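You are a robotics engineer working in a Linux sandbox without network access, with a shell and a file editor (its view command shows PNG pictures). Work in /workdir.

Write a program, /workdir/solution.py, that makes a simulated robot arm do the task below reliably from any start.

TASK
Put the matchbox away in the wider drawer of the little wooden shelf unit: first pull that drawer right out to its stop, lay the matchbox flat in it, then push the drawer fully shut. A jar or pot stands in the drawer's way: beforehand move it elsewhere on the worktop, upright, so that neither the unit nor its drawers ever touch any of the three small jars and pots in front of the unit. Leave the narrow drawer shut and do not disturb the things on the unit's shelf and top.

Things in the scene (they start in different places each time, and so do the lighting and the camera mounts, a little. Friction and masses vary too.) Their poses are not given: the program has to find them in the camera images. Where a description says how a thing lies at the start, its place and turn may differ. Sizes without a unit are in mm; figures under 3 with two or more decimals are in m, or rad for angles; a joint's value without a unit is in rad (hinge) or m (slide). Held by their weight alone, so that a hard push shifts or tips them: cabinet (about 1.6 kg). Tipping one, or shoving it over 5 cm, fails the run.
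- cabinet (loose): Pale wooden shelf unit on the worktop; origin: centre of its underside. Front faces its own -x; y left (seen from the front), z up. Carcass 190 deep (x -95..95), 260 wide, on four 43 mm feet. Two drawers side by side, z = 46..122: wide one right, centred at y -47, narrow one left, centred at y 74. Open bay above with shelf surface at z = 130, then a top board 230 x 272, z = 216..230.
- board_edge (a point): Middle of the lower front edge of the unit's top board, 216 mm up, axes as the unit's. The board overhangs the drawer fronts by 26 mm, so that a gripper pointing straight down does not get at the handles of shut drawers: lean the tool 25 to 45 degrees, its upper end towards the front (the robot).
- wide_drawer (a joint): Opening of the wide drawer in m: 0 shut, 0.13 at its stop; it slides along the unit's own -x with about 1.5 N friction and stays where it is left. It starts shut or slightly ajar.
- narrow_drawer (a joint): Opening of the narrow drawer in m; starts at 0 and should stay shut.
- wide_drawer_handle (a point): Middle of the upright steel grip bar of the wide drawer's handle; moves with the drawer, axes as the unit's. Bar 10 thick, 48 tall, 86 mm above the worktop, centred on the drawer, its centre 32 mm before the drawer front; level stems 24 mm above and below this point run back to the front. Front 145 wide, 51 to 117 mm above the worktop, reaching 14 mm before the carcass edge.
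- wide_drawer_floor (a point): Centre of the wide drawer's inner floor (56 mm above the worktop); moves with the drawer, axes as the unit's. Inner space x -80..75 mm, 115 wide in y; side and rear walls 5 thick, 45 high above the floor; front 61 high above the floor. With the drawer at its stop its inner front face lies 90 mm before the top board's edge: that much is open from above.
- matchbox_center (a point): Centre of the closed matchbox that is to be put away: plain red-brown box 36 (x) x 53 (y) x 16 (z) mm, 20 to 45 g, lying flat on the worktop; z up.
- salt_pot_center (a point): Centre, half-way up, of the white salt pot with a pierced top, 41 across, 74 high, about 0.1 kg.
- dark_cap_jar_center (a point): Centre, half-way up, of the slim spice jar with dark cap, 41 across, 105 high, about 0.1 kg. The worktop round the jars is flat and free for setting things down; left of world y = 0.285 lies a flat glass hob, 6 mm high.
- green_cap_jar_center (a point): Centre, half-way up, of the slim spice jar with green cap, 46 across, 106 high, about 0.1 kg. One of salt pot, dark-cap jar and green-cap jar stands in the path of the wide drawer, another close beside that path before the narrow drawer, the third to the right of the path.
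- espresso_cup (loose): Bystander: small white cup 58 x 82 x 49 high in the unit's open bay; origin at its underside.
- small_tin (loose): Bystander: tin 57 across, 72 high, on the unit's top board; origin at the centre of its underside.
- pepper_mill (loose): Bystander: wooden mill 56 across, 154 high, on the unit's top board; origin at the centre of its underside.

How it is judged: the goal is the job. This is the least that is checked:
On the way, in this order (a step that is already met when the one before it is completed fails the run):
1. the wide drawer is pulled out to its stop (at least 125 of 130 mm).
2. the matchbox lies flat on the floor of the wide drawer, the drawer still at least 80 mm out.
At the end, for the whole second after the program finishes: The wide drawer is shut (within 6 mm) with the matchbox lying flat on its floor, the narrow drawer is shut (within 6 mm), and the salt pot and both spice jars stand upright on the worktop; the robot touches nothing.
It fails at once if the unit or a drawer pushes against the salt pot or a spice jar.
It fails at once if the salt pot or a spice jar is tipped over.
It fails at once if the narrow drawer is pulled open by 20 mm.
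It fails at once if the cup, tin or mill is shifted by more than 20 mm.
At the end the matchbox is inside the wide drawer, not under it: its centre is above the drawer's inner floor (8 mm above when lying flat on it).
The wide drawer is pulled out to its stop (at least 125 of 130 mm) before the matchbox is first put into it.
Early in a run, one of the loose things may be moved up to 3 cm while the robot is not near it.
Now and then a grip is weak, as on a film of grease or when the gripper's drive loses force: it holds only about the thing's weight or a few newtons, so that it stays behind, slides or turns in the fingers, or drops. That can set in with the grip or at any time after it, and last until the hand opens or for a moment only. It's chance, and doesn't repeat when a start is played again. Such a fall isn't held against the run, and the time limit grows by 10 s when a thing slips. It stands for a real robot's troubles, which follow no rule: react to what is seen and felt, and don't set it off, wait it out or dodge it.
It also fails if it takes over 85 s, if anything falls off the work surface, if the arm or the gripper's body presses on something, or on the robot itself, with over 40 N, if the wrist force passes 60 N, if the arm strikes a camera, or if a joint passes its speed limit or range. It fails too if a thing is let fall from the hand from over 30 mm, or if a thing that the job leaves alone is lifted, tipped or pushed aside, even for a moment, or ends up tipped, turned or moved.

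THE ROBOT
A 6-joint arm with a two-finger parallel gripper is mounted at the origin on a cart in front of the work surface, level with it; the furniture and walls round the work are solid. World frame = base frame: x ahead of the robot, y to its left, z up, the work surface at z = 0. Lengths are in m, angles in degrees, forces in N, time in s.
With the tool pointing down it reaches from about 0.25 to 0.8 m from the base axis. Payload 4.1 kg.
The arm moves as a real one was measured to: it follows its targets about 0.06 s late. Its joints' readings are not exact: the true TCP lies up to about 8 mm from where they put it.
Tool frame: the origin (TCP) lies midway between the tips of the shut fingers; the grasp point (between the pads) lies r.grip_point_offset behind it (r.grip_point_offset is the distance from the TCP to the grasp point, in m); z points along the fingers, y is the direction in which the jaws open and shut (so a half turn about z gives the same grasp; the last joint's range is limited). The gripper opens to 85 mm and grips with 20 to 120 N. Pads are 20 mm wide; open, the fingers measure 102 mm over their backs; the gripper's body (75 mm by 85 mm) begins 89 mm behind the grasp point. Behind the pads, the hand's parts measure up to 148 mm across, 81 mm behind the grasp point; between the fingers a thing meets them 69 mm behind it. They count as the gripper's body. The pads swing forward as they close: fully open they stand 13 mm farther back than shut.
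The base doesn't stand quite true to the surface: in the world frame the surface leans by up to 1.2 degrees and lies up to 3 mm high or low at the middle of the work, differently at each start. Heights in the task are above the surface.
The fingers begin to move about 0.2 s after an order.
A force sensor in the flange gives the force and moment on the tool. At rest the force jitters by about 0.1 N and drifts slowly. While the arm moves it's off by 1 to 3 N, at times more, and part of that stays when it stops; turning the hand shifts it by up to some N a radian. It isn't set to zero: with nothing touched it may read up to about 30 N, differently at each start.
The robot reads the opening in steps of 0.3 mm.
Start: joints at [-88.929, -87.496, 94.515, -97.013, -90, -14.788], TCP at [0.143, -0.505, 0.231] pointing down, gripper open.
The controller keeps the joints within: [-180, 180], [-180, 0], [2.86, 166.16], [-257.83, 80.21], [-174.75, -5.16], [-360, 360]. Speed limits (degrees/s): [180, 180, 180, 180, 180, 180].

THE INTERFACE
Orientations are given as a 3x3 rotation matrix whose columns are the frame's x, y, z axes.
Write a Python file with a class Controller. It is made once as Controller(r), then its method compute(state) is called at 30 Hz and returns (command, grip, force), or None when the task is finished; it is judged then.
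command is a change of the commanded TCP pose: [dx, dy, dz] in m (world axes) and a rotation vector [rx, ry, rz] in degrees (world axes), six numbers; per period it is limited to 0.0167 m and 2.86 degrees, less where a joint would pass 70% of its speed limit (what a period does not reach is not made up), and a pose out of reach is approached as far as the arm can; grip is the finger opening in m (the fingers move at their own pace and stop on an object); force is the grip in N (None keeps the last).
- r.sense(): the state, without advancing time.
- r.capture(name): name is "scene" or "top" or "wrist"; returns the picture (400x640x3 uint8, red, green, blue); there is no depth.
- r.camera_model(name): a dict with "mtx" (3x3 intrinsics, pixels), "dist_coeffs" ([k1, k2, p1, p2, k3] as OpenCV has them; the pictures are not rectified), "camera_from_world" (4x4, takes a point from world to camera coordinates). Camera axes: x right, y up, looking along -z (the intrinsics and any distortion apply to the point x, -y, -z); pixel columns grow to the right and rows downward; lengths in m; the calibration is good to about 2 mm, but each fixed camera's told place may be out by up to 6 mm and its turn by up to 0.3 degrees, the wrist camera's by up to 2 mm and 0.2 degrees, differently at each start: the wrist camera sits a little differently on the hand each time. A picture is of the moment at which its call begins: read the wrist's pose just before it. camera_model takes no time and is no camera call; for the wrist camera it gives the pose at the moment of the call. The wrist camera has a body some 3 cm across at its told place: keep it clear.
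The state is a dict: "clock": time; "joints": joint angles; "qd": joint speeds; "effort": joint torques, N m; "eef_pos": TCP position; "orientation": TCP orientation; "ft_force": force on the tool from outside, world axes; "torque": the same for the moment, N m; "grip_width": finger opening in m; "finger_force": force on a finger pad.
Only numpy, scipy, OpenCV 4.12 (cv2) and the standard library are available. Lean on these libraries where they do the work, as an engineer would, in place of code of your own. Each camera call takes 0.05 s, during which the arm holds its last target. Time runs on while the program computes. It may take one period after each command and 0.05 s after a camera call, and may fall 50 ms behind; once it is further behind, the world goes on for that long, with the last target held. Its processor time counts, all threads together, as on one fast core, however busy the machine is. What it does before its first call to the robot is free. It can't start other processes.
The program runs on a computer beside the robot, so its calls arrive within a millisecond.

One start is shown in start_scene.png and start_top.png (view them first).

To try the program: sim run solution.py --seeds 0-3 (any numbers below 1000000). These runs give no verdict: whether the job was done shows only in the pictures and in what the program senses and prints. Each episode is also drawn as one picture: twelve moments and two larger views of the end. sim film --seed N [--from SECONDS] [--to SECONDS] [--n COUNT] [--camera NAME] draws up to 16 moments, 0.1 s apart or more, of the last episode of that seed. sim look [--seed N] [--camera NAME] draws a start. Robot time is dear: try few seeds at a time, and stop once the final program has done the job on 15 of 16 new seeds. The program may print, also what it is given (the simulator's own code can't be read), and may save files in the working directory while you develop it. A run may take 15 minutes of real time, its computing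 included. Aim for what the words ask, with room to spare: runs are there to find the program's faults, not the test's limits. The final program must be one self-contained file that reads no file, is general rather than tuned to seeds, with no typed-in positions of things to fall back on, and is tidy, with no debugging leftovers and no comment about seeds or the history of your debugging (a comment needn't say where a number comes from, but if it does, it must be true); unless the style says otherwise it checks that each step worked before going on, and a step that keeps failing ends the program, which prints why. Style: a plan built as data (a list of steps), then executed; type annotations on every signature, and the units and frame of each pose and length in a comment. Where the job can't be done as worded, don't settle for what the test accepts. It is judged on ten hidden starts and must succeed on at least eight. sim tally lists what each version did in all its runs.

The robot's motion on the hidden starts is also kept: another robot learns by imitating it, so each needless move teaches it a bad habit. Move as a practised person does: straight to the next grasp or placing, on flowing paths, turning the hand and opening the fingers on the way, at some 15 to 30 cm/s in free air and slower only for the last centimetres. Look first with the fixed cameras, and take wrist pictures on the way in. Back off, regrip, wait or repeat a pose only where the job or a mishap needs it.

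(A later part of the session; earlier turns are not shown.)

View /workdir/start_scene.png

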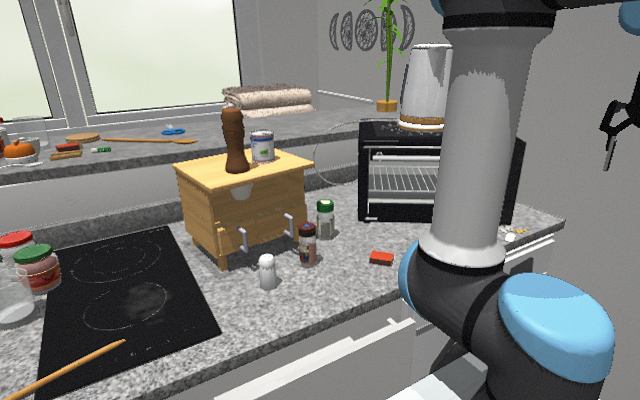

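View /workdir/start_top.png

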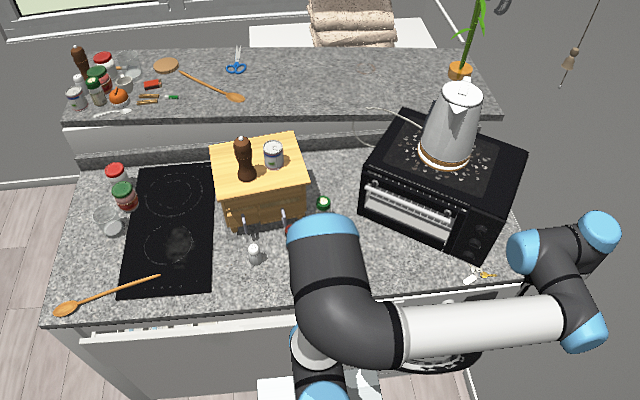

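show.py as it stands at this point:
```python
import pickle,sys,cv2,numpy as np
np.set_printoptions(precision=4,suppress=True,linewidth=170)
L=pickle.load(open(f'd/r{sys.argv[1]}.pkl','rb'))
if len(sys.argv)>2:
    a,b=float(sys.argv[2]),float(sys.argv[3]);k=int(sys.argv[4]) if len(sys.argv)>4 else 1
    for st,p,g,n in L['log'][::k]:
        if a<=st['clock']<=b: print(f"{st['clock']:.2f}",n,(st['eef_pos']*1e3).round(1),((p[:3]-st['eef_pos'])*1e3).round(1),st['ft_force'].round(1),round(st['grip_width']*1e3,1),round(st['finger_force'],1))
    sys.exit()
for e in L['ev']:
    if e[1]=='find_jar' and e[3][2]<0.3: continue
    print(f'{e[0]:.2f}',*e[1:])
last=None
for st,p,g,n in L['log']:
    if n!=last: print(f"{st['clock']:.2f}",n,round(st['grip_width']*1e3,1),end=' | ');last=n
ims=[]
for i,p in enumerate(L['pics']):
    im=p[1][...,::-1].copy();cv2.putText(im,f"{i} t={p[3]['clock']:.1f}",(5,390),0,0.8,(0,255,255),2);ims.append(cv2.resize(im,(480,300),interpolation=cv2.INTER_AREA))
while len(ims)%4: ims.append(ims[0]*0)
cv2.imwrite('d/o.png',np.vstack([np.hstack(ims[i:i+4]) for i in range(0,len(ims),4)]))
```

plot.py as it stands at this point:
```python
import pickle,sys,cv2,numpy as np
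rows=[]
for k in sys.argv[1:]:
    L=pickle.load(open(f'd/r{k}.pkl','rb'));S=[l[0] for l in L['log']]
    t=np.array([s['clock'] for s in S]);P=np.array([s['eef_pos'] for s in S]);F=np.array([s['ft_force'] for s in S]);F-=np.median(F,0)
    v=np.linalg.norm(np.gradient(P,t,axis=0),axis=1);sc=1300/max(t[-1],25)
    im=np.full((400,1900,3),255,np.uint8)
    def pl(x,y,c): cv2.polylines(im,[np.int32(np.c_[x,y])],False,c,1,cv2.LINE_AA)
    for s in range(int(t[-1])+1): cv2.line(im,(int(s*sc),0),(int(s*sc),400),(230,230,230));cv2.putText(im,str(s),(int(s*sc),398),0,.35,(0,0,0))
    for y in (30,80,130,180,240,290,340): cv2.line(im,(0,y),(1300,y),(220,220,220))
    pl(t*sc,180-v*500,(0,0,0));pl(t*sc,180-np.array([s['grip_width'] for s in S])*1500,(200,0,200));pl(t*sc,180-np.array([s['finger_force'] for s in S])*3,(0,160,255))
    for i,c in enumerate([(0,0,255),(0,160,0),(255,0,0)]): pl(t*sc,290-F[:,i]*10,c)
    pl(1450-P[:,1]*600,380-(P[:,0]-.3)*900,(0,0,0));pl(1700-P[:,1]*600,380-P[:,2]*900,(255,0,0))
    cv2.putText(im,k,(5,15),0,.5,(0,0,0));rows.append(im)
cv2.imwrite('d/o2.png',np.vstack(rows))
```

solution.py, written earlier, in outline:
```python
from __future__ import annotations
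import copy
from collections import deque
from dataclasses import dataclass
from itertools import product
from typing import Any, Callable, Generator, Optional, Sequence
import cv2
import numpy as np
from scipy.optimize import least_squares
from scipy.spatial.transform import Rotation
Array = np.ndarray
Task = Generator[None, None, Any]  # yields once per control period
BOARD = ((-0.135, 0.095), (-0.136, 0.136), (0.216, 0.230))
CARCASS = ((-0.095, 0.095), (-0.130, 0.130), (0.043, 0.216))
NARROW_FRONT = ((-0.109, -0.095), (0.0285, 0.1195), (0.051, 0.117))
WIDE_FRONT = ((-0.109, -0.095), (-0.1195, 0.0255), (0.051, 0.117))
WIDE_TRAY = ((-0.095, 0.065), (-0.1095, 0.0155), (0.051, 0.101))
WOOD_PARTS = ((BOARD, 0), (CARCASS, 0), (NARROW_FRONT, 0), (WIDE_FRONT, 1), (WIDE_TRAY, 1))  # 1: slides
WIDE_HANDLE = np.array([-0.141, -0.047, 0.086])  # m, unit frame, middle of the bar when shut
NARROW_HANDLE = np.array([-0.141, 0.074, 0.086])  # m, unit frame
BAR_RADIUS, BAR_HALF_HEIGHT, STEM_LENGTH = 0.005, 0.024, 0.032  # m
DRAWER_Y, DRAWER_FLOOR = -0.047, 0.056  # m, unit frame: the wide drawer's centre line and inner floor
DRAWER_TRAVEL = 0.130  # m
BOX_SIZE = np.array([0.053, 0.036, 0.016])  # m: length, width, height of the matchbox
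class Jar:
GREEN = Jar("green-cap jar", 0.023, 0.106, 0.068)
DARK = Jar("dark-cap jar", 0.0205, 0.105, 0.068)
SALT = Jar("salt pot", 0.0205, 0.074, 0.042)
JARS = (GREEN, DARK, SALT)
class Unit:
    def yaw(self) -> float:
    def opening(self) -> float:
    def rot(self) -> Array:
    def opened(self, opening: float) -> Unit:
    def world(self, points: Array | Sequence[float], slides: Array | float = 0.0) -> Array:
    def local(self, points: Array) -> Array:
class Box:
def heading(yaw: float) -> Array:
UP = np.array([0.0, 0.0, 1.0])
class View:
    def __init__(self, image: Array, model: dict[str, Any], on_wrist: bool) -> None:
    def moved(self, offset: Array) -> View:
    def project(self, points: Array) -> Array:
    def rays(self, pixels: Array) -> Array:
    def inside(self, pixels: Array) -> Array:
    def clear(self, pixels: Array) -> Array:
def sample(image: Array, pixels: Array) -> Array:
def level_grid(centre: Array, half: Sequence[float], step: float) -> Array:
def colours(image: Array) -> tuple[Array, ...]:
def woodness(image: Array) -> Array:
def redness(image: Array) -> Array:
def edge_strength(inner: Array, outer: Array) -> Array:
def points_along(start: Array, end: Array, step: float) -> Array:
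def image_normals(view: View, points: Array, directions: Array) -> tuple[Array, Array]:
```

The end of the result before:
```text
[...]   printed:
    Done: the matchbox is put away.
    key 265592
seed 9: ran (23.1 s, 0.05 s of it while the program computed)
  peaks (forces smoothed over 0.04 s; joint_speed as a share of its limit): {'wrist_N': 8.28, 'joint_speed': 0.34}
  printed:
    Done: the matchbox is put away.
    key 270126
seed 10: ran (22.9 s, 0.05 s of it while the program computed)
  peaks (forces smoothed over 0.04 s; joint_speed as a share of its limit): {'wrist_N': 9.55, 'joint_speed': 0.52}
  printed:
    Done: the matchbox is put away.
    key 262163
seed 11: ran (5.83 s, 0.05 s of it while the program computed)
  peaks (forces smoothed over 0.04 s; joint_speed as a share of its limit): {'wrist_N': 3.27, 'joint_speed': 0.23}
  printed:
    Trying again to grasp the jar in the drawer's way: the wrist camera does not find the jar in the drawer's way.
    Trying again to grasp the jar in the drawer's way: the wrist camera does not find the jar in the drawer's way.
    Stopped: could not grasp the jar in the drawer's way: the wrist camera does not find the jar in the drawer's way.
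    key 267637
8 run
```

```bash
cd /workdir; python3 show.py 292650 | grep -v -e grasp_gap -e "^0.1"; cp d/o.png d/o3.png; python3 plot.py 292650 276382 262163 296111; python3 show.py 267637 | grep -v grasp_gap
```

View /workdir/d/o.png

View /workdir/d/o2.png

```text
2.13 find_box 2 (array([ 0.4355, -0.1256, -0.0028]), np.float64(26.6)) 0.028
2.88 fit_unit 3 (array([0.7772, 0.1211, 0.0073, 4.988 , 0.0731, 0.7347, 0.0006]), 0.85) 0.026
2.88 find_jar 3 ('green-cap jar', array([0.5787, 0.1798, 0.0085]), 0.82) 0.004
2.88 find_jar 3 ('dark-cap jar', array([0.5685, 0.0429, 0.0068]), 0.86) 0.004
2.88 find_jar 3 ('salt pot', array([ 0.6784, -0.0582,  0.0053]), 0.88) 0.005
3.10 fit_unit 4 (array([0.7771, 0.1214, 0.0086, 5.1993, 0.0681, 0.7602, 0.0012]), 0.83) 0.031
3.10 find_jar 4 ('green-cap jar', array([0.5784, 0.1792, 0.0098]), 0.83) 0.004
3.10 find_jar 4 ('dark-cap jar', array([0.5683, 0.0432, 0.008 ]), 0.86) 0.005
3.10 find_jar 4 ('salt pot', array([ 0.6776, -0.0576,  0.0065]), 0.89) 0.006
4.65 parking_place 5 (array([ 0.56  , -0.0791,  0.0065]), array([-0.2344, -0.18  ,  0.    ])) 0.017
5.10 slide_in_hand 6 0.0 0.011
5.45 slide_in_hand 7 0.0 0.01
5.80 slide_in_hand 8 0.0 0.012
6.60 halt 8 [ 0.5679 -0.0783  0.0568  5.1993 25.    ] 0.001
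6.60 halt 8 [ 0.5679 -0.0783  0.0568  5.1993 25.    ] 0.0
7.52 find_jar 9 ('dark-cap jar', array([ 0.5602, -0.078 ,  0.0065]), 0.85) 0.009
8.33 fit_unit 10 (array([0.7771, 0.1215, 0.0084, 5.2404, 0.0071, 0.819 , 0.0012]), 0.9) 0.034
8.62 fit_unit 11 (array([ 0.7769,  0.1216,  0.0083,  5.1049, -0.08  ,  0.8847,  0.0006]), 0.95) 0.041
8.62 find_jar 11 ('salt pot', array([ 0.6783, -0.0572,  0.0056]), 0.73) 0.008
11.35 halt 11 [ 0.5208  0.0503  0.0769  5.1049 35.    ] 0.001
11.35 halt 11 [ 0.5208  0.0503  0.0769  5.1049 35.    ] 0.0
12.17 fit_unit 12 (array([ 0.7756,  0.1215,  0.0086,  5.0734, -0.1177,  0.886 ,  0.1301]), 0.77) 0.03
12.17 box_grasp 12 (array([ 0.4355, -0.1256,  0.0032, 26.6191, 24.    ]), 0.036) 0.004
13.32 find_box 13 (array([ 0.4082, -0.1128, -0.0026]), np.float64(25.6)) 0.004
13.32 fit_box 13 (array([ 0.408 , -0.1131,  0.    ]), 25.9) 0.009
13.32 box_grasp 13 (array([ 0.408 , -0.1131,  0.006 , 25.9393, 24.    ]), 0.036) 0.004
13.60 find_box 14 (array([ 0.4083, -0.1131,  0.    ]), np.float64(25.6)) 0.003
13.60 fit_box 14 (array([ 0.4081, -0.1132,  0.0007]), 25.9) 0.02
13.60 box_grasp 14 (array([ 0.4081, -0.1132,  0.0067, 25.9264, 24.    ]), 0.036) 0.004
17.63 halt 14 [ 0.6203  0.0596  0.0682  5.0734 24.    ] 0.0
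17.63 halt 14 [ 0.6203  0.0596  0.0682  5.0734 24.    ] 0.0
18.42 find_box 15 (array([0.6211, 0.0608, 0.0636]), np.float64(5.1)) 0.004
19.88 halt 15 [ 0.5319  0.0515  0.089   5.0734 35.    ] 0.001
26.58 halt 15 [ 0.6603  0.0628  0.0879  5.0734 35.    ] 0.001
26.58 halt 15 [ 0.6603  0.0628  0.0879  5.0734 35.    ] 0.0
27.47 fit_unit 16 (array([ 0.7763,  0.1216,  0.0086,  5.0442, -0.2185,  0.9387, -0.0003]), 0.94) 0.035
0.00 survey 85.5 | 0.18 grasp_jar 85.5 | 4.60 park_jar 39.4 | 7.47 grasp_handle 68.9 | 9.65 pull_drawer 8.0 | 12.12 grasp_box 36.0 | 14.87 lay_box 35.2 | 18.37 shut_drawer 46.1 | 27.42 None 36.0 | 
0.10 fit_unit 1 (array([ 0.7277,  0.1194, -0.0042, -0.3941, -0.0684, -0.303 ,  0.003 ]), 0.91) 0.057
0.10 find_jar 1 ('green-cap jar', array([ 0.5711, -0.0614, -0.0034]), 0.62) 0.008
0.10 find_jar 1 ('dark-cap jar', array([ 0.5242,  0.1908, -0.0048]), 0.72) 0.006
0.10 find_jar 1 ('dark-cap jar', array([ 0.5249,  0.1905, -0.0048]), 0.86) 0.006
0.10 find_jar 1 ('salt pot', array([ 0.4242,  0.1015, -0.0044]), 0.49) 0.01
0.10 find_jar 1 ('salt pot', array([ 0.4269,  0.1739, -0.0048]), 0.32) 0.01
0.10 find_box 1 (array([ 0.4781, -0.098 , -0.0033]), np.float64(172.5)) 0.018
0.10 find_box 1 None 0.009
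2.10 find_box 2 (array([ 0.4841, -0.0975, -0.0033]), np.float64(175.5)) 0.022
2.85 fit_unit 3 (array([ 0.7371,  0.1209, -0.0008, -0.4576, -0.0584, -0.3298,  0.0024]), 0.81) 0.041
2.85 find_jar 3 ('green-cap jar', array([ 0.5801, -0.0621,  0.0001]), 0.78) 0.005
2.85 find_jar 3 ('dark-cap jar', array([ 0.5323,  0.1902, -0.0014]), 0.69) 0.005
3.10 fit_unit 4 (array([ 0.7362,  0.1184,  0.0008, -0.2581, -0.0722, -0.3231,  0.0029]), 0.97) 0.026
3.10 find_jar 4 ('green-cap jar', array([ 0.5786, -0.063 ,  0.0017]), 0.82) 0.004
3.10 find_jar 4 ('dark-cap jar', array([0.5322, 0.1879, 0.0002]), 0.74) 0.004
3.62 fit_unit 5 (array([ 0.7348,  0.1181,  0.0039, -0.1747, -0.0942, -0.3352,  0.003 ]), 0.99) 0.024
3.62 find_jar 5 ('green-cap jar', array([ 0.5772, -0.0631,  0.0047]), 0.82) 0.004
3.62 find_jar 5 ('dark-cap jar', array([0.531 , 0.1874, 0.0032]), 0.73) 0.004
3.83 fit_unit 6 (array([ 0.7359,  0.1181,  0.0018, -0.1513, -0.1237, -0.3416,  0.0033]), 0.98) 0.03
3.83 find_jar 6 ('green-cap jar', array([ 0.5778, -0.0629,  0.0026]), 0.83) 0.005
3.83 find_jar 6 ('dark-cap jar', array([0.532 , 0.1875, 0.001 ]), 0.74) 0.005
4.32 fit_unit 7 (array([ 0.735 ,  0.1181,  0.0039, -0.1811, -0.1452, -0.3375,  0.0029]), 0.98) 0.027
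4.32 find_jar 7 ('green-cap jar', array([ 0.5772, -0.0631,  0.0046]), 0.83) 0.005
4.32 find_jar 7 ('dark-cap jar', array([0.5311, 0.1876, 0.003 ]), 0.74) 0.005
4.53 fit_unit 8 (array([ 0.7359,  0.1181,  0.0019, -0.1586, -0.1737, -0.3353,  0.0034]), 0.97) 0.032
4.53 find_jar 8 ('green-cap jar', array([ 0.5779, -0.063 ,  0.0025]), 0.83) 0.005
4.53 find_jar 8 ('dark-cap jar', array([0.5321, 0.1875, 0.0009]), 0.74) 0.005
0.00 survey 85.5 | 0.18 grasp_jar 85.5 | 4.48 None 85.5 |
```

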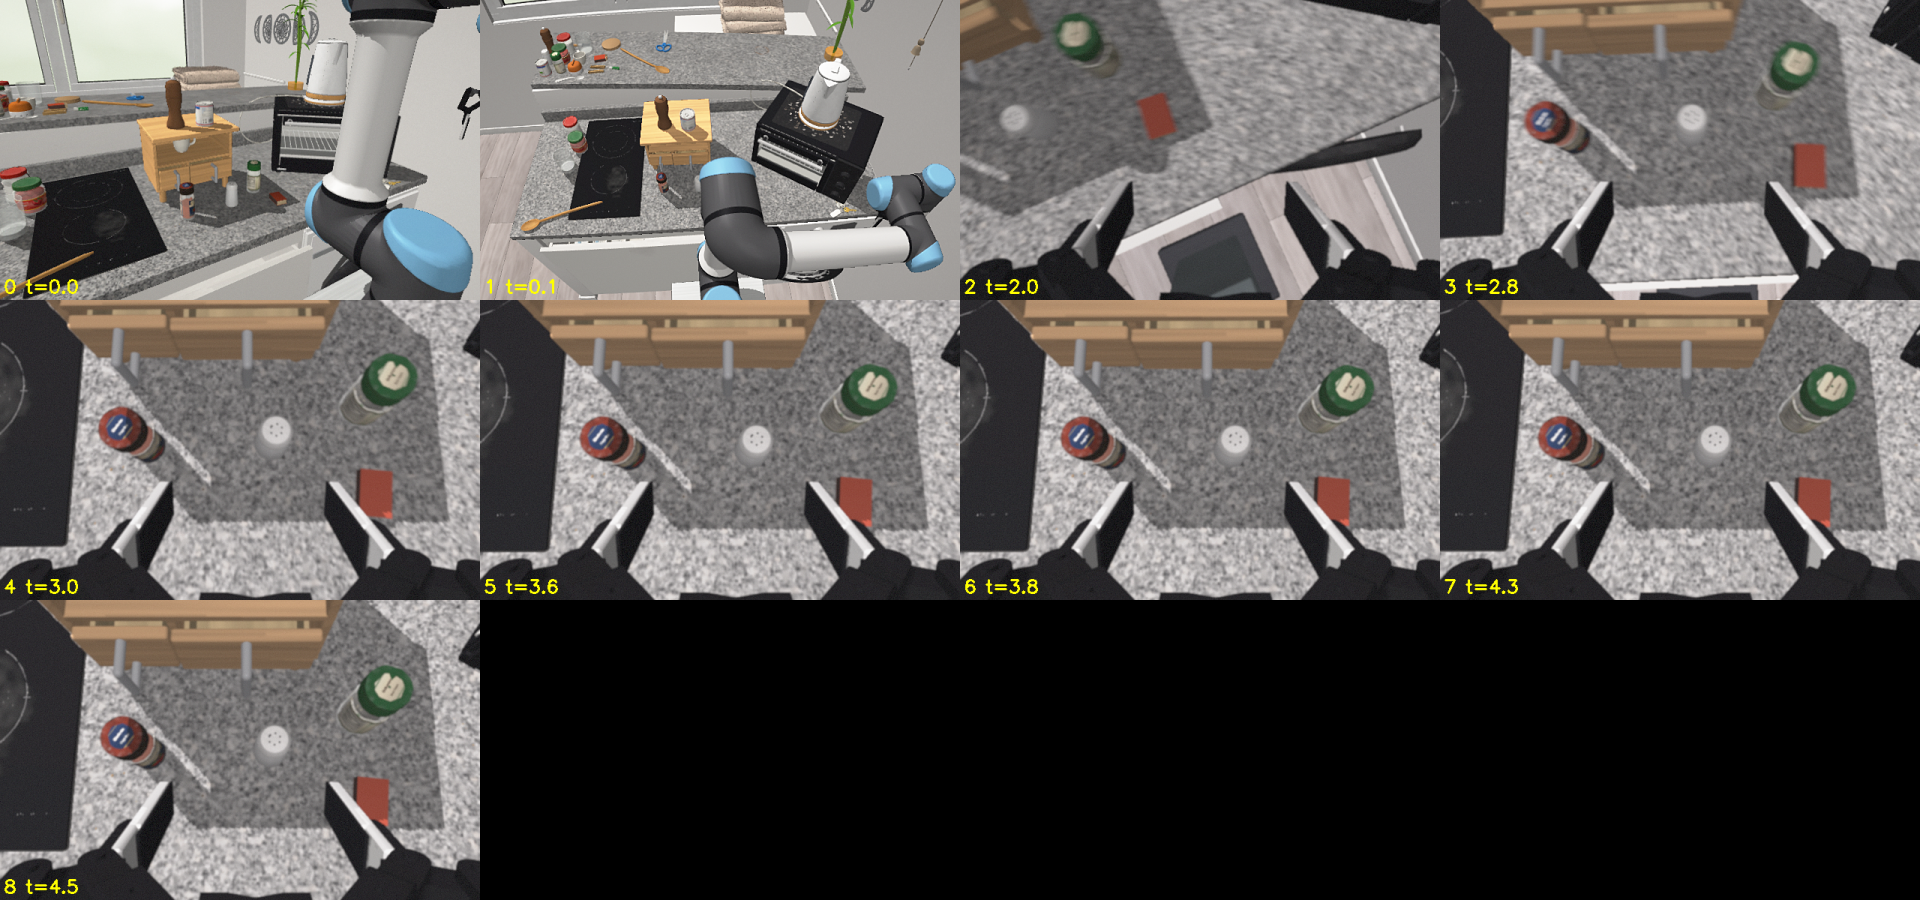

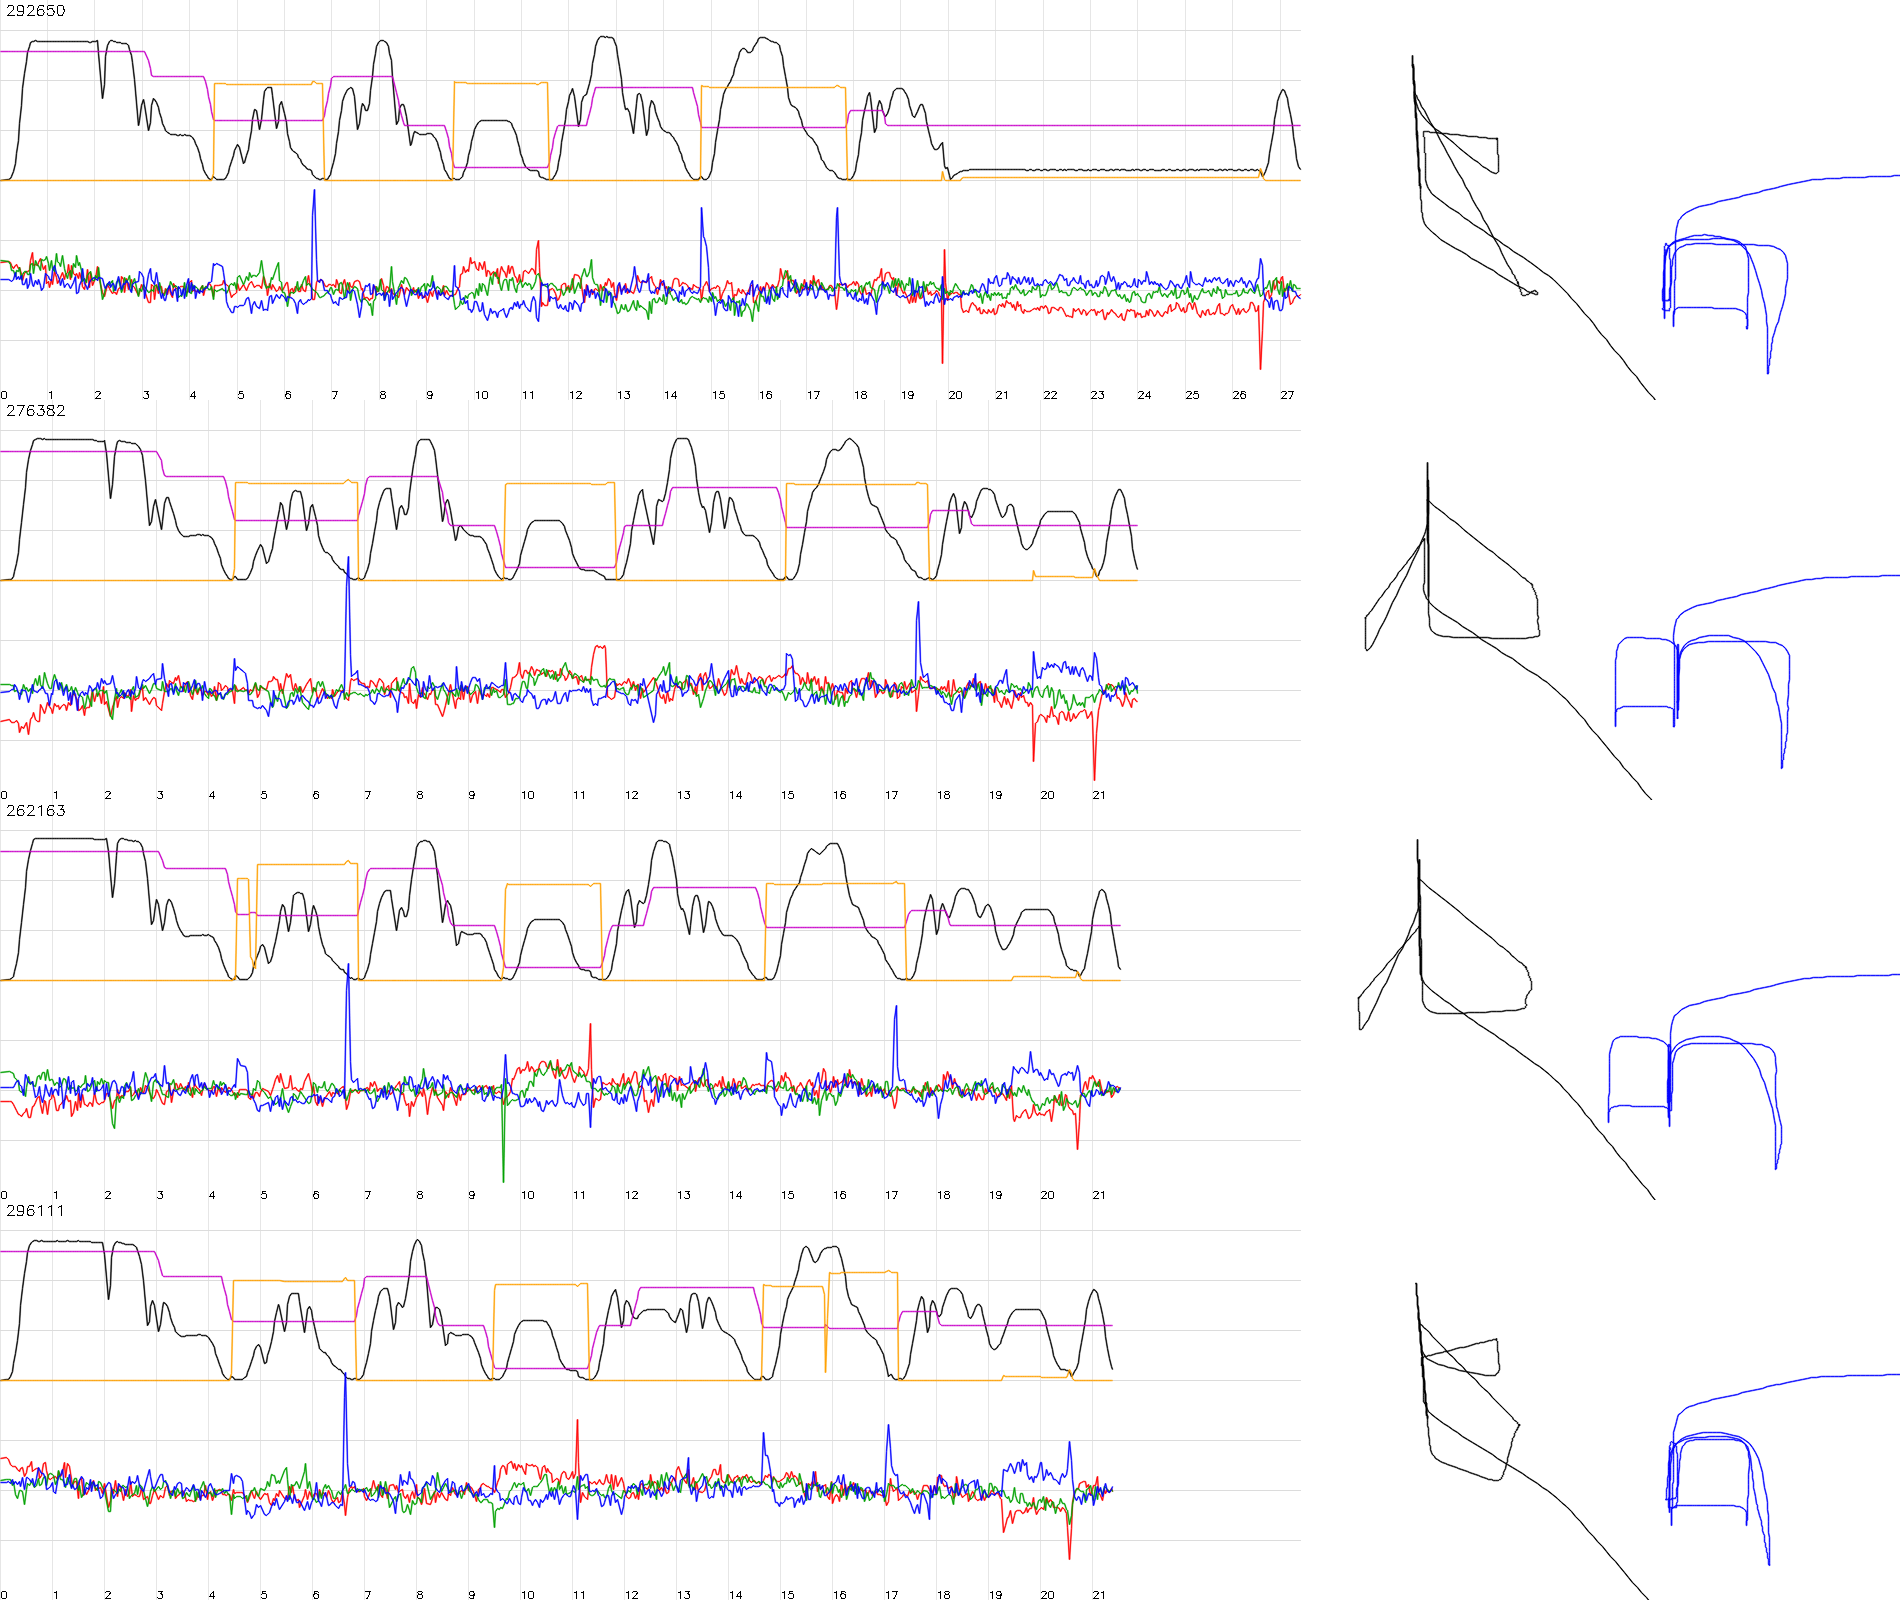

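```bash
cd /workdir; python3 show.py 262163 4.6 5.1; python3 show.py 262163 | grep -e slide -e halt; python3 show.py 296111 15.7 16.05;python3 show.py 296111 | tail -8; echo
cat > tab.py <<'E'
import pickle,glob,sys,numpy as np
from solution import *
for f in (sorted(glob.glob('d/r*.pkl')) if len(sys.argv)<2 else [f'd/r{k}.pkl' for k in sys.argv[1:]]):
    L=pickle.load(open(f,'rb'));log=L['log']
    seg=lambda n:[l for l in log if l[3]==n]
    if not seg('shut_drawer'): continue
    fits=[e for e in L['ev'] if e[1]=='fit_unit'];halts=[e for e in L['ev'] if e[1]=='halt']
    def U(t): return Unit([e for e in fits if e[0]<=t][-1][3][0])
    def H(n): s=seg(n);return [e for e in halts if s[0][0]['clock']<e[0]<s[-1][0]['clock']][-1][3][:3]
    s=seg('pull_drawer');u=U(s[0][0]['clock']);a=u.opening+(H('pull_drawer')-s[0][1][:3])@-u.rot[:,0]-.13
    u2=U(seg('lay_box')[0][0]['clock']);b=u2.local(H('lay_box'))[2]-DRAWER_FLOOR-BOX_GRIP_HEIGHT
    c=u2.local(H('shut_drawer'))[0]+.109+TIP_REACH
    e=Unit(fits[-1][3][0]);gg=[x[3][1] for x in L['ev'] if x[1]=='grasp_gap']
    weak=[(round(l[0]['clock'],1),l[3]) for p,l in zip(log,log[1:]) if l[2]==0 and l[0]['finger_force']<12<p[0]['finger_force']]
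    print(f[3:9],f'T {log[-1][0]["clock"]:.1f} stop{a*1e3:+.1f} floor{b*1e3:+.1f} shut{c*1e3:+.1f} endq {e.opening*1e3:+.1f} unit moved {np.linalg.norm(u2.params[:2]-u.params[:2])*1e3:.1f}/{np.linalg.norm(e.params[:2]-u.params[:2])*1e3:.1f} boxgap {gg[-1]*1e3 if gg else 0:.0f} minshare {min(x[3][1] for x in fits)} pics {len(L["pics"])}',weak,[x[3] for x in L['ev'] if x[1]=='slide_in_hand' and x[3]!=0])
E
python3 tab.py
cat > t7.py <<'E'
import pickle,glob,numpy as np,solution as S
from solution import *
data=[]
for f in sorted(glob.glob('d/r*.pkl')):
    L=pickle.load(open(f,'rb'));P=L['pics'];V=[View(p[1],p[2],p[0]=='wrist') for p in P]
    u,pl,_=fit_unit(guess_unit(V[1]),BROAD_DOUBT,V[:2],(16,6,3))
    w=fit_unit(Unit(P[4][4]),FINE_DOUBT,[V[4]],(12,3))[0]
    c=[e[3] for e in L['ev'] if e[1]=='find_jar' and e[3][0]=='salt pot' and e[2] in(3,4) and e[3][2]>.5]
    if c: t=w.local(c[-1][1])
    elif '267637' in f:
        r=V[4].rays([(368,174)])[0];t=w.local(V[4].eye+r*(0.075-V[4].eye[2])/r[2])
    else: t=u.local(max([e[3] for e in L['ev'] if e[1]=='find_jar' and e[3][0]=='salt pot' and e[2]==1],key=lambda x:x[2])[1])
    for k,(v,uu) in zip((0,1,3,4),((pl[0],u),(pl[1],u),(V[3],fit_unit(w,FINE_DOUBT,[V[3]],(12,3))[0]),(V[4],w))):
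        grid=level_grid(np.array([-.2,-.05,.074]),(.14,.22),.0015);px=v.project(uu.world(grid))
        data.append((f[3:9],k,sample(v.image,px),v.clear(px),np.linalg.norm(grid[...,:2]-t[:2],axis=-1)))
pickle.dump(data,open('d/salt.pk','wb'))
ims=[]
for n,k,im,ok,d in data:
    r,c=np.unravel_index(d.argmin(),d.shape);ims.append(cv2.resize(cv2.getRectSubPix(im,(60,60),(float(c),float(r)))[...,::-1],(150,150)))
cv2.imwrite('d/o.png',np.hstack([np.vstack(ims[i:i+4]) for i in range(0,len(ims),4)]))
E
python3 t7.py
```

View /workdir/d/o.png

```text
4.60 grasp_jar [581.9  51.4  59.6] [-0.3  0.  -0.3] [ 3.9 10.4  9.9] 43.5 33.8
4.63 park_jar [581.9  51.4  59.6] [-0.3  0.  -0.3] [ 3.9 10.6  9.6] 43.5 33.8
4.72 park_jar [581.9  51.4  59.6] [-0.3  0.  -0.1] [ 3.9 10.5  9.5] 43.5 33.8
4.75 park_jar [581.9  51.4  59.6] [-0.2  0.   0.3] [ 3.8 10.5  8.9] 43.5 33.8
4.78 park_jar [581.8  51.4  59.6] [-0.1 -0.   0.9] [ 3.1 10.8  7.1] 43.5 33.7
4.82 park_jar [581.7  51.4  59.7] [ 0.  -0.   1.8] [ 2.9 10.5  6.4] 44.8 8.0
4.85 park_jar [581.6  51.4  60.1] [ 0.1 -0.   2.8] [ 3.6 10.4  6.5] 44.8 6.4
4.88 park_jar [581.6  51.4  60.8] [ 0.1 -0.   3.9] [ 3.  11.   6.2] 45.1 4.5
4.92 park_jar [581.6  51.4  61.8] [ 0.1 -0.   4.9] [ 3.6 10.8  5.8] 45.1 4.0
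4.95 park_jar [581.6  51.4  63.3] [ 0.1 -0.   5.8] [ 3.6 11.8  5.1] 43.3 38.5
4.98 park_jar [581.5  51.4  65.1] [ 0.2 -0.   6.4] [ 3.2 11.6  5. ] 43.3 38.5
5.02 park_jar [581.5  51.4  67.2] [0.1 0.1 6.6] [ 3.6 11.   5.6] 43.3 38.5
5.05 park_jar [581.5  51.4  69.5] [-0.2  0.4  6.4] [ 4.  10.8  5.6] 43.3 38.5
5.08 park_jar [581.5  51.5  71.9] [-0.6  1.   5.8] [ 3.9 10.7  5.7] 43.3 38.5
5.13 slide_in_hand 6 0.003 0.014
5.52 slide_in_hand 7 0.003 0.01
5.90 slide_in_hand 8 0.003 0.01
6.67 halt 8 [ 0.5023  0.1523  0.0637  2.3813 25.    ] 0.001
6.67 halt 8 [ 0.5023  0.1523  0.0637  2.3813 25.    ] 0.0
11.35 halt 11 [ 0.5355  0.0473  0.0779  2.501  35.    ] 0.001
11.35 halt 11 [ 0.5355  0.0473  0.0779  2.501  35.    ] 0.0
17.20 halt 14 [ 0.6353  0.0531  0.0695  2.1089 32.    ] 0.0
17.20 halt 14 [ 0.6353  0.0531  0.0695  2.1089 32.    ] 0.0
20.72 halt 15 [ 0.6776  0.0543  0.0862  2.1089 35.    ] 0.001
20.72 halt 15 [ 0.6776  0.0543  0.0862  2.1089 35.    ] 0.0
15.72 lay_box [499.  -76.6 154.7] [12.  18.1  5.5] [-6.8  9.5  0.6] 35.0 31.3
15.75 lay_box [503.3 -70.2 157.3] [12.5 18.9  4. ] [-6.3  8.1  0.8] 35.0 31.3
15.78 lay_box [507.8 -63.5 159.3] [12.9 19.4  3. ] [-6.5  8.   0.4] 35.0 31.3
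15.82 lay_box [512.5 -56.5 160.8] [13.2 19.7  2.3] [-6.3  8.7  0.7] 35.0 31.3
15.85 lay_box [517.3 -49.4 161.8] [13.3 19.8  1.8] [-6.1  8.4 -0.3] 35.2 28.5
15.88 lay_box [522.2 -42.1 162.7] [13.4 19.8  1.3] [-6.   8.6 -0.3] 37.3 2.6
15.92 lay_box [527.2 -34.8 163.4] [13.4 19.9  0.7] [-7.3  9.  -0.2] 35.5 20.5
15.95 lay_box [532.1 -27.6 163.8] [13.5 19.9 -0.1] [-7.5  8.5  0.1] 34.4 35.7
15.98 lay_box [537.1 -20.3 164.1] [13.5 20.  -1. ] [-5.8  9.5  0.5] 34.4 35.7
16.02 lay_box [542.1 -12.9 164. ] [13.5 20.  -1.8] [-8.   8.4  0.9] 34.4 35.7
16.05 lay_box [547.1  -5.6 163.6] [13.5 19.9 -2.5] [-7.4  9.3  1. ] 34.4 35.7
13.48 grasp_gap 14 (array([-35.5087,  24.    ]), 0.0306) 0.001
17.05 halt 14 [ 0.5858  0.0515  0.0759  7.2333 24.    ] 0.0
17.05 halt 14 [ 0.5858  0.0515  0.0759  7.2333 24.    ] 0.0
17.80 find_box 15 (array([0.5848, 0.0514, 0.0656]), np.float64(7.2)) 0.005
20.57 halt 15 [ 0.629   0.0567  0.0893  7.2333 35.    ] 0.001
20.57 halt 15 [ 0.629   0.0567  0.0893  7.2333 35.    ] 0.0
21.45 fit_unit 16 (array([0.7394, 0.1185, 0.009 , 7.2934, 0.3989, 0.1966, 0.0005]), 0.95) 0.021
0.00 survey 85.5 | 0.13 grasp_jar 85.5 | 4.55 park_jar 39.1 | 7.48 grasp_handle 68.9 | 9.57 pull_drawer 7.8 | 11.87 grasp_box 36.0 | 14.75 lay_box 35.0 | 17.75 shut_drawer 45.8 | 21.40 None 36.0 | 
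253833 T 21.7 stop+0.3 floor-0.4 shut+1.1 endq -0.1 unit moved 1.7/0.1 boxgap 19 minshare 0.78 pics 17 [] []
Traceback (most recent call last):
  File "/workdir/tab.py", line 10, in <module>
    s=seg('pull_drawer');u=U(s[0][0]['clock']);a=u.opening+(H('pull_drawer')-s[0][1][:3])@-u.rot[:,0]-.13
                                                            ~^^^^^^^^^^^^^^^
  File "/workdir/tab.py", line 9, in H
    def H(n): s=seg(n);return [e for e in halts if s[0][0]['clock']<e[0]<s[-1][0]['clock']][-1][3][:3]
                              ~~~~~~~~~~~~~~~~~~~~~~~~~~~~~~~~~~~~~~~~~~~~~~~~~~~~~~~~~~~~~^^^^
IndexError: list index out of range
```

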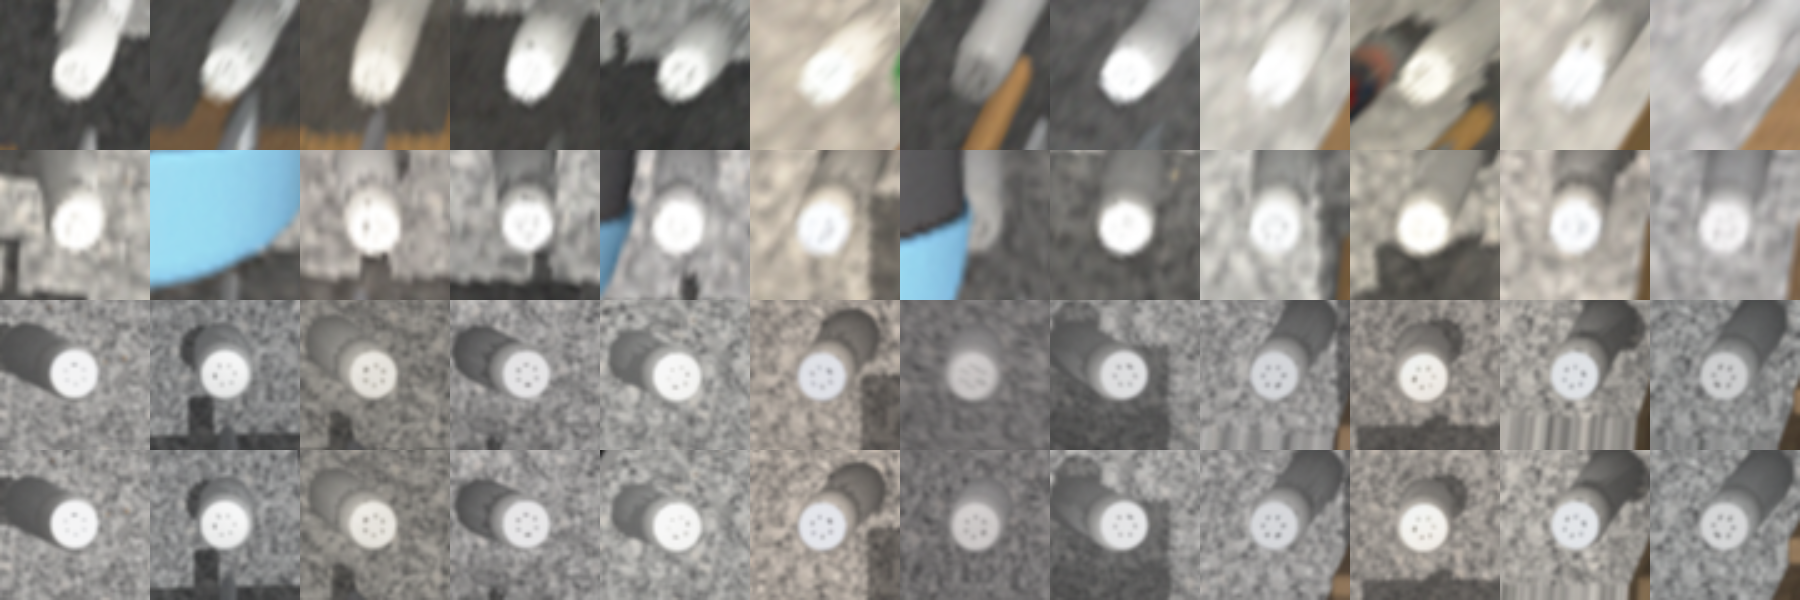

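```bash
cd /workdir; sed -i "s/    if not seg('shut_drawer'): continue/    if not seg('shut_drawer') or '261824' in f: continue/" tab.py; python3 tab.py
cat > t8.py <<'E'
import pickle,numpy as np
from solution import *
np.set_printoptions(precision=2,suppress=True,linewidth=170)
data=pickle.load(open('d/salt.pk','rb'))
def sc(rgb,step,ri,ro,cap,wq,wsd):
    red,green,blue=colours(rgb)
    white=np.log(cv2.GaussianBlur(cv2.medianBlur(rgb.min(-1),3).astype(np.float32),(0,0),.7)+10)
    light=np.log(np.maximum(red,green)+10)
    def at(im,r,a): 
        dx,dy=r*.001/step*heading(a)[:2];return cv2.warpAffine(im,np.float32([[1,0,dx],[0,1,dy]]),im.shape[::-1],borderMode=cv2.BORDER_REPLICATE)
    A=range(0,360,30)
    inner=np.array([at(white,ri,a) for a in A]);outer=np.array([at(light,ro,a) for a in A])
    d=np.clip((inner-outer)/cap,-1,1)
    mid=ring_mean(white,0,8*.001/step)
    g=np.clip((green-np.maximum(red,blue))/(green+10),0,1)
    return d.mean(0)-wq*d.std(0)-wsd*(inner.std(0)+np.maximum(inner.mean(0)-mid-.05,0))-6*ring_mean(g,0,22*.001/step)
for P in [(11,18,.2,.5,3),(11,18,.3,.5,2),(10.5,19,.2,.3,4),(10.5,19,.25,.3,2),(11.5,17.5,.25,.5,3)]:
    print(P)
    for kk in (0,1,3,4):
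        T=[];F=[];E=[]
        for n,k,im,ok,d in data:
            if k!=kk: continue
            s=sc(im,.0015,*P);s[cv2.erode(np.uint8(ok),np.ones((23,23)),borderValue=0)==0]=-1
            T.append(s[d<.007].max());F.append(s[d>.015].max());E.append(d.ravel()[s.argmax()]*1e3)
        print(kk,'T',np.array(T));print('  F',np.array(F))
        if kk==4: print('  E',np.array(E))
E
python3 t8.py
```

```text
253833 T 21.7 stop+0.3 floor-0.4 shut+1.1 endq -0.1 unit moved 1.7/0.1 boxgap 19 minshare 0.78 pics 17 [] []
262163 T 21.6 stop+0.4 floor+1.0 shut-0.1 endq +0.0 unit moved 1.4/0.7 boxgap 24 minshare 0.84 pics 17 [(4.8, 'park_jar')] [0.003, 0.003, 0.003]
262602 T 21.7 stop+0.4 floor+2.3 shut-0.8 endq +0.1 unit moved 0.9/0.6 boxgap 48 minshare 0.77 pics 17 [] []
265517 T 22.5 stop+1.0 floor+2.5 shut-0.1 endq +0.2 unit moved 1.1/0.3 boxgap 22 minshare 0.79 pics 17 [] []
265592 T 22.0 stop+1.0 floor+0.5 shut+1.8 endq +0.2 unit moved 2.6/0.5 boxgap 76 minshare 0.87 pics 17 [] []
270126 T 21.8 stop+4.3 floor-0.1 shut-0.1 endq +0.4 unit moved 4.6/3.2 boxgap 99 minshare 0.82 pics 19 [] []
276382 T 21.9 stop+4.2 floor-0.2 shut-2.8 endq +0.2 unit moved 3.4/3.0 boxgap 28 minshare 0.72 pics 19 [] []
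287884 T 22.5 stop+1.0 floor+1.9 shut+1.1 endq +0.2 unit moved 1.8/0.6 boxgap 12 minshare 0.81 pics 17 [] []
292650 T 27.4 stop+1.0 floor-1.4 shut-2.8 endq -0.3 unit moved 1.3/0.6 boxgap 126 minshare 0.77 pics 17 [] []
296111 T 21.4 stop+1.0 floor+4.3 shut+0.4 endq +0.5 unit moved 1.1/0.2 boxgap 31 minshare 0.8 pics 17 [(15.9, 'lay_box')] []
(11, 18, 0.2, 0.5, 3)
0 T [ 0.58  0.77  0.54  0.85  0.87  0.4  -0.38  0.88  0.36  0.72  0.52  0.52]
  F [0.25 0.16 0.26 0.19 0.44 0.14 0.41 0.32 0.17 0.06 0.1  0.39]
1 T [ 0.86 -1.02  0.72  0.96  0.98  0.65 -0.22  0.98  0.73  0.97  0.9   0.93]
  F [ 0.14  0.19 -0.    0.26  0.29 -0.25  0.32  0.17  0.13 -0.21 -0.04  0.35]
3 T [0.99 0.95 0.98 0.98 0.98 0.98 0.98 0.98 0.94 0.97 0.99 0.98]
  F [0.31 0.32 0.16 0.31 0.28 0.04 0.28 0.27 0.34 0.05 0.29 0.28]
4 T [0.99 0.96 0.98 0.98 0.98 0.92 0.97 0.99 0.99 0.97 0.97 0.97]
  F [0.57 0.26 0.27 0.32 0.26 0.08 0.35 0.26 0.27 0.19 0.27 0.28]
  E [0.61 1.03 1.82 0.82 1.09 0.16 0.4  0.79 0.17 1.06 1.25 0.51]
(11, 18, 0.3, 0.5, 2)
0 T [ 0.57  0.7   0.5   0.74  0.77  0.28 -0.23  0.76  0.26  0.58  0.37  0.38]
  F [0.26 0.36 0.47 0.2  0.42 0.27 0.4  0.28 0.21 0.06 0.18 0.28]
1 T [ 0.73 -1.02  0.62  0.94  0.84  0.47 -0.11  0.99  0.54  0.89  0.71  0.73]
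  F [ 0.12  0.18 -0.    0.25  0.25 -0.16  0.26  0.11  0.11 -0.13  0.02  0.31]
3 T [0.99 0.97 0.98 0.99 0.91 0.92 0.97 0.98 0.86 0.98 0.92 0.93]
  F [0.23 0.31 0.19 0.23 0.28 0.13 0.27 0.25 0.29 0.04 0.25 0.29]
4 T [0.99 0.97 0.97 0.99 0.98 0.8  0.98 0.99 0.87 0.98 0.92 0.98]
  F [0.46 0.27 0.19 0.24 0.23 0.15 0.3  0.25 0.23 0.25 0.27 0.28]
  E [0.61 1.03 1.82 0.86 1.06 0.16 0.4  0.79 2.22 1.06 1.25 0.51]
(10.5, 19, 0.2, 0.3, 4)
0 T [ 0.67  0.8   0.64  0.89  0.9   0.53 -0.38  0.95  0.47  0.82  0.64  0.65]
  F [0.4  0.28 0.21 0.29 0.53 0.13 0.49 0.4  0.27 0.31 0.27 0.55]
1 T [ 0.92 -0.96  0.83  0.96  0.99  0.76 -0.1   0.98  0.84  0.98  0.99  0.96]
  F [ 0.23  0.26  0.08  0.31  0.37 -0.15  0.42  0.25  0.27 -0.09  0.07  0.33]
3 T [0.99 0.94 0.97 0.99 0.97 0.99 0.98 0.99 0.96 0.96 0.99 0.98]
  F [0.33 0.42 0.22 0.29 0.4  0.2  0.37 0.41 0.44 0.03 0.25 0.44]
4 T [1.   0.95 0.96 0.99 0.98 0.91 0.97 0.99 0.99 0.97 0.98 0.98]
  F [0.56 0.38 0.27 0.32 0.35 0.19 0.43 0.39 0.37 0.19 0.31 0.32]
  E [0.61 1.25 2.95 0.82 0.87 1.36 1.73 0.79 0.17 1.06 1.25 1.01]
(10.5, 19, 0.25, 0.3, 2)
0 T [ 0.68  0.81  0.66  0.86  0.89  0.48 -0.1   0.9   0.45  0.8   0.58  0.61]
  F [0.46 0.39 0.55 0.38 0.6  0.37 0.56 0.45 0.38 0.33 0.38 0.53]
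1 T [ 0.9  -0.91  0.8   0.98  0.99  0.71  0.15  0.99  0.78  0.98  0.93  0.92]
  F [ 0.28  0.36  0.14  0.4   0.38 -0.06  0.42  0.24  0.33  0.03  0.17  0.48]
3 T [1.   0.97 0.98 1.   0.98 0.98 0.99 0.99 0.92 0.98 1.   0.98]
  F [0.37 0.52 0.29 0.37 0.49 0.33 0.45 0.44 0.52 0.11 0.32 0.49]
4 T [1.   0.97 0.98 1.   0.99 0.87 0.99 1.   0.98 0.98 0.97 0.98]
  F [0.6  0.46 0.33 0.36 0.41 0.34 0.5  0.43 0.41 0.34 0.41 0.45]
  E [0.61 1.25 2.95 0.82 0.87 1.36 1.73 0.79 2.22 1.06 1.78 1.01]
(11.5, 17.5, 0.25, 0.5, 3)
0 T [ 0.54  0.68  0.45  0.74  0.76  0.27 -0.4   0.77  0.25  0.53  0.38  0.39]
  F [ 0.15  0.06  0.13  0.13  0.31 -0.07  0.34  0.2   0.13 -0.03  0.    0.23]
1 T [ 0.72 -1.03  0.6   0.94  0.86  0.48 -0.38  0.98  0.56  0.87  0.73  0.78]
  F [ 0.04  0.09 -0.08  0.15  0.21 -0.28  0.19  0.08  0.02 -0.25 -0.09  0.22]
3 T [0.97 0.95 0.96 0.97 0.92 0.97 0.95 0.96 0.91 0.95 0.95 0.97]
  F [ 0.19  0.21  0.13  0.14  0.2  -0.03  0.2   0.16  0.25 -0.02  0.25  0.25]
4 T [0.98 0.96 0.96 0.96 0.96 0.86 0.98 0.97 0.89 0.96 0.93 0.96]
  F [ 0.48  0.18  0.12  0.18  0.16 -0.    0.24  0.19  0.18  0.19  0.21  0.24]
  E [0.61 1.03 1.82 0.86 1.25 0.16 0.4  0.79 0.17 1.18 0.35 0.51]
```

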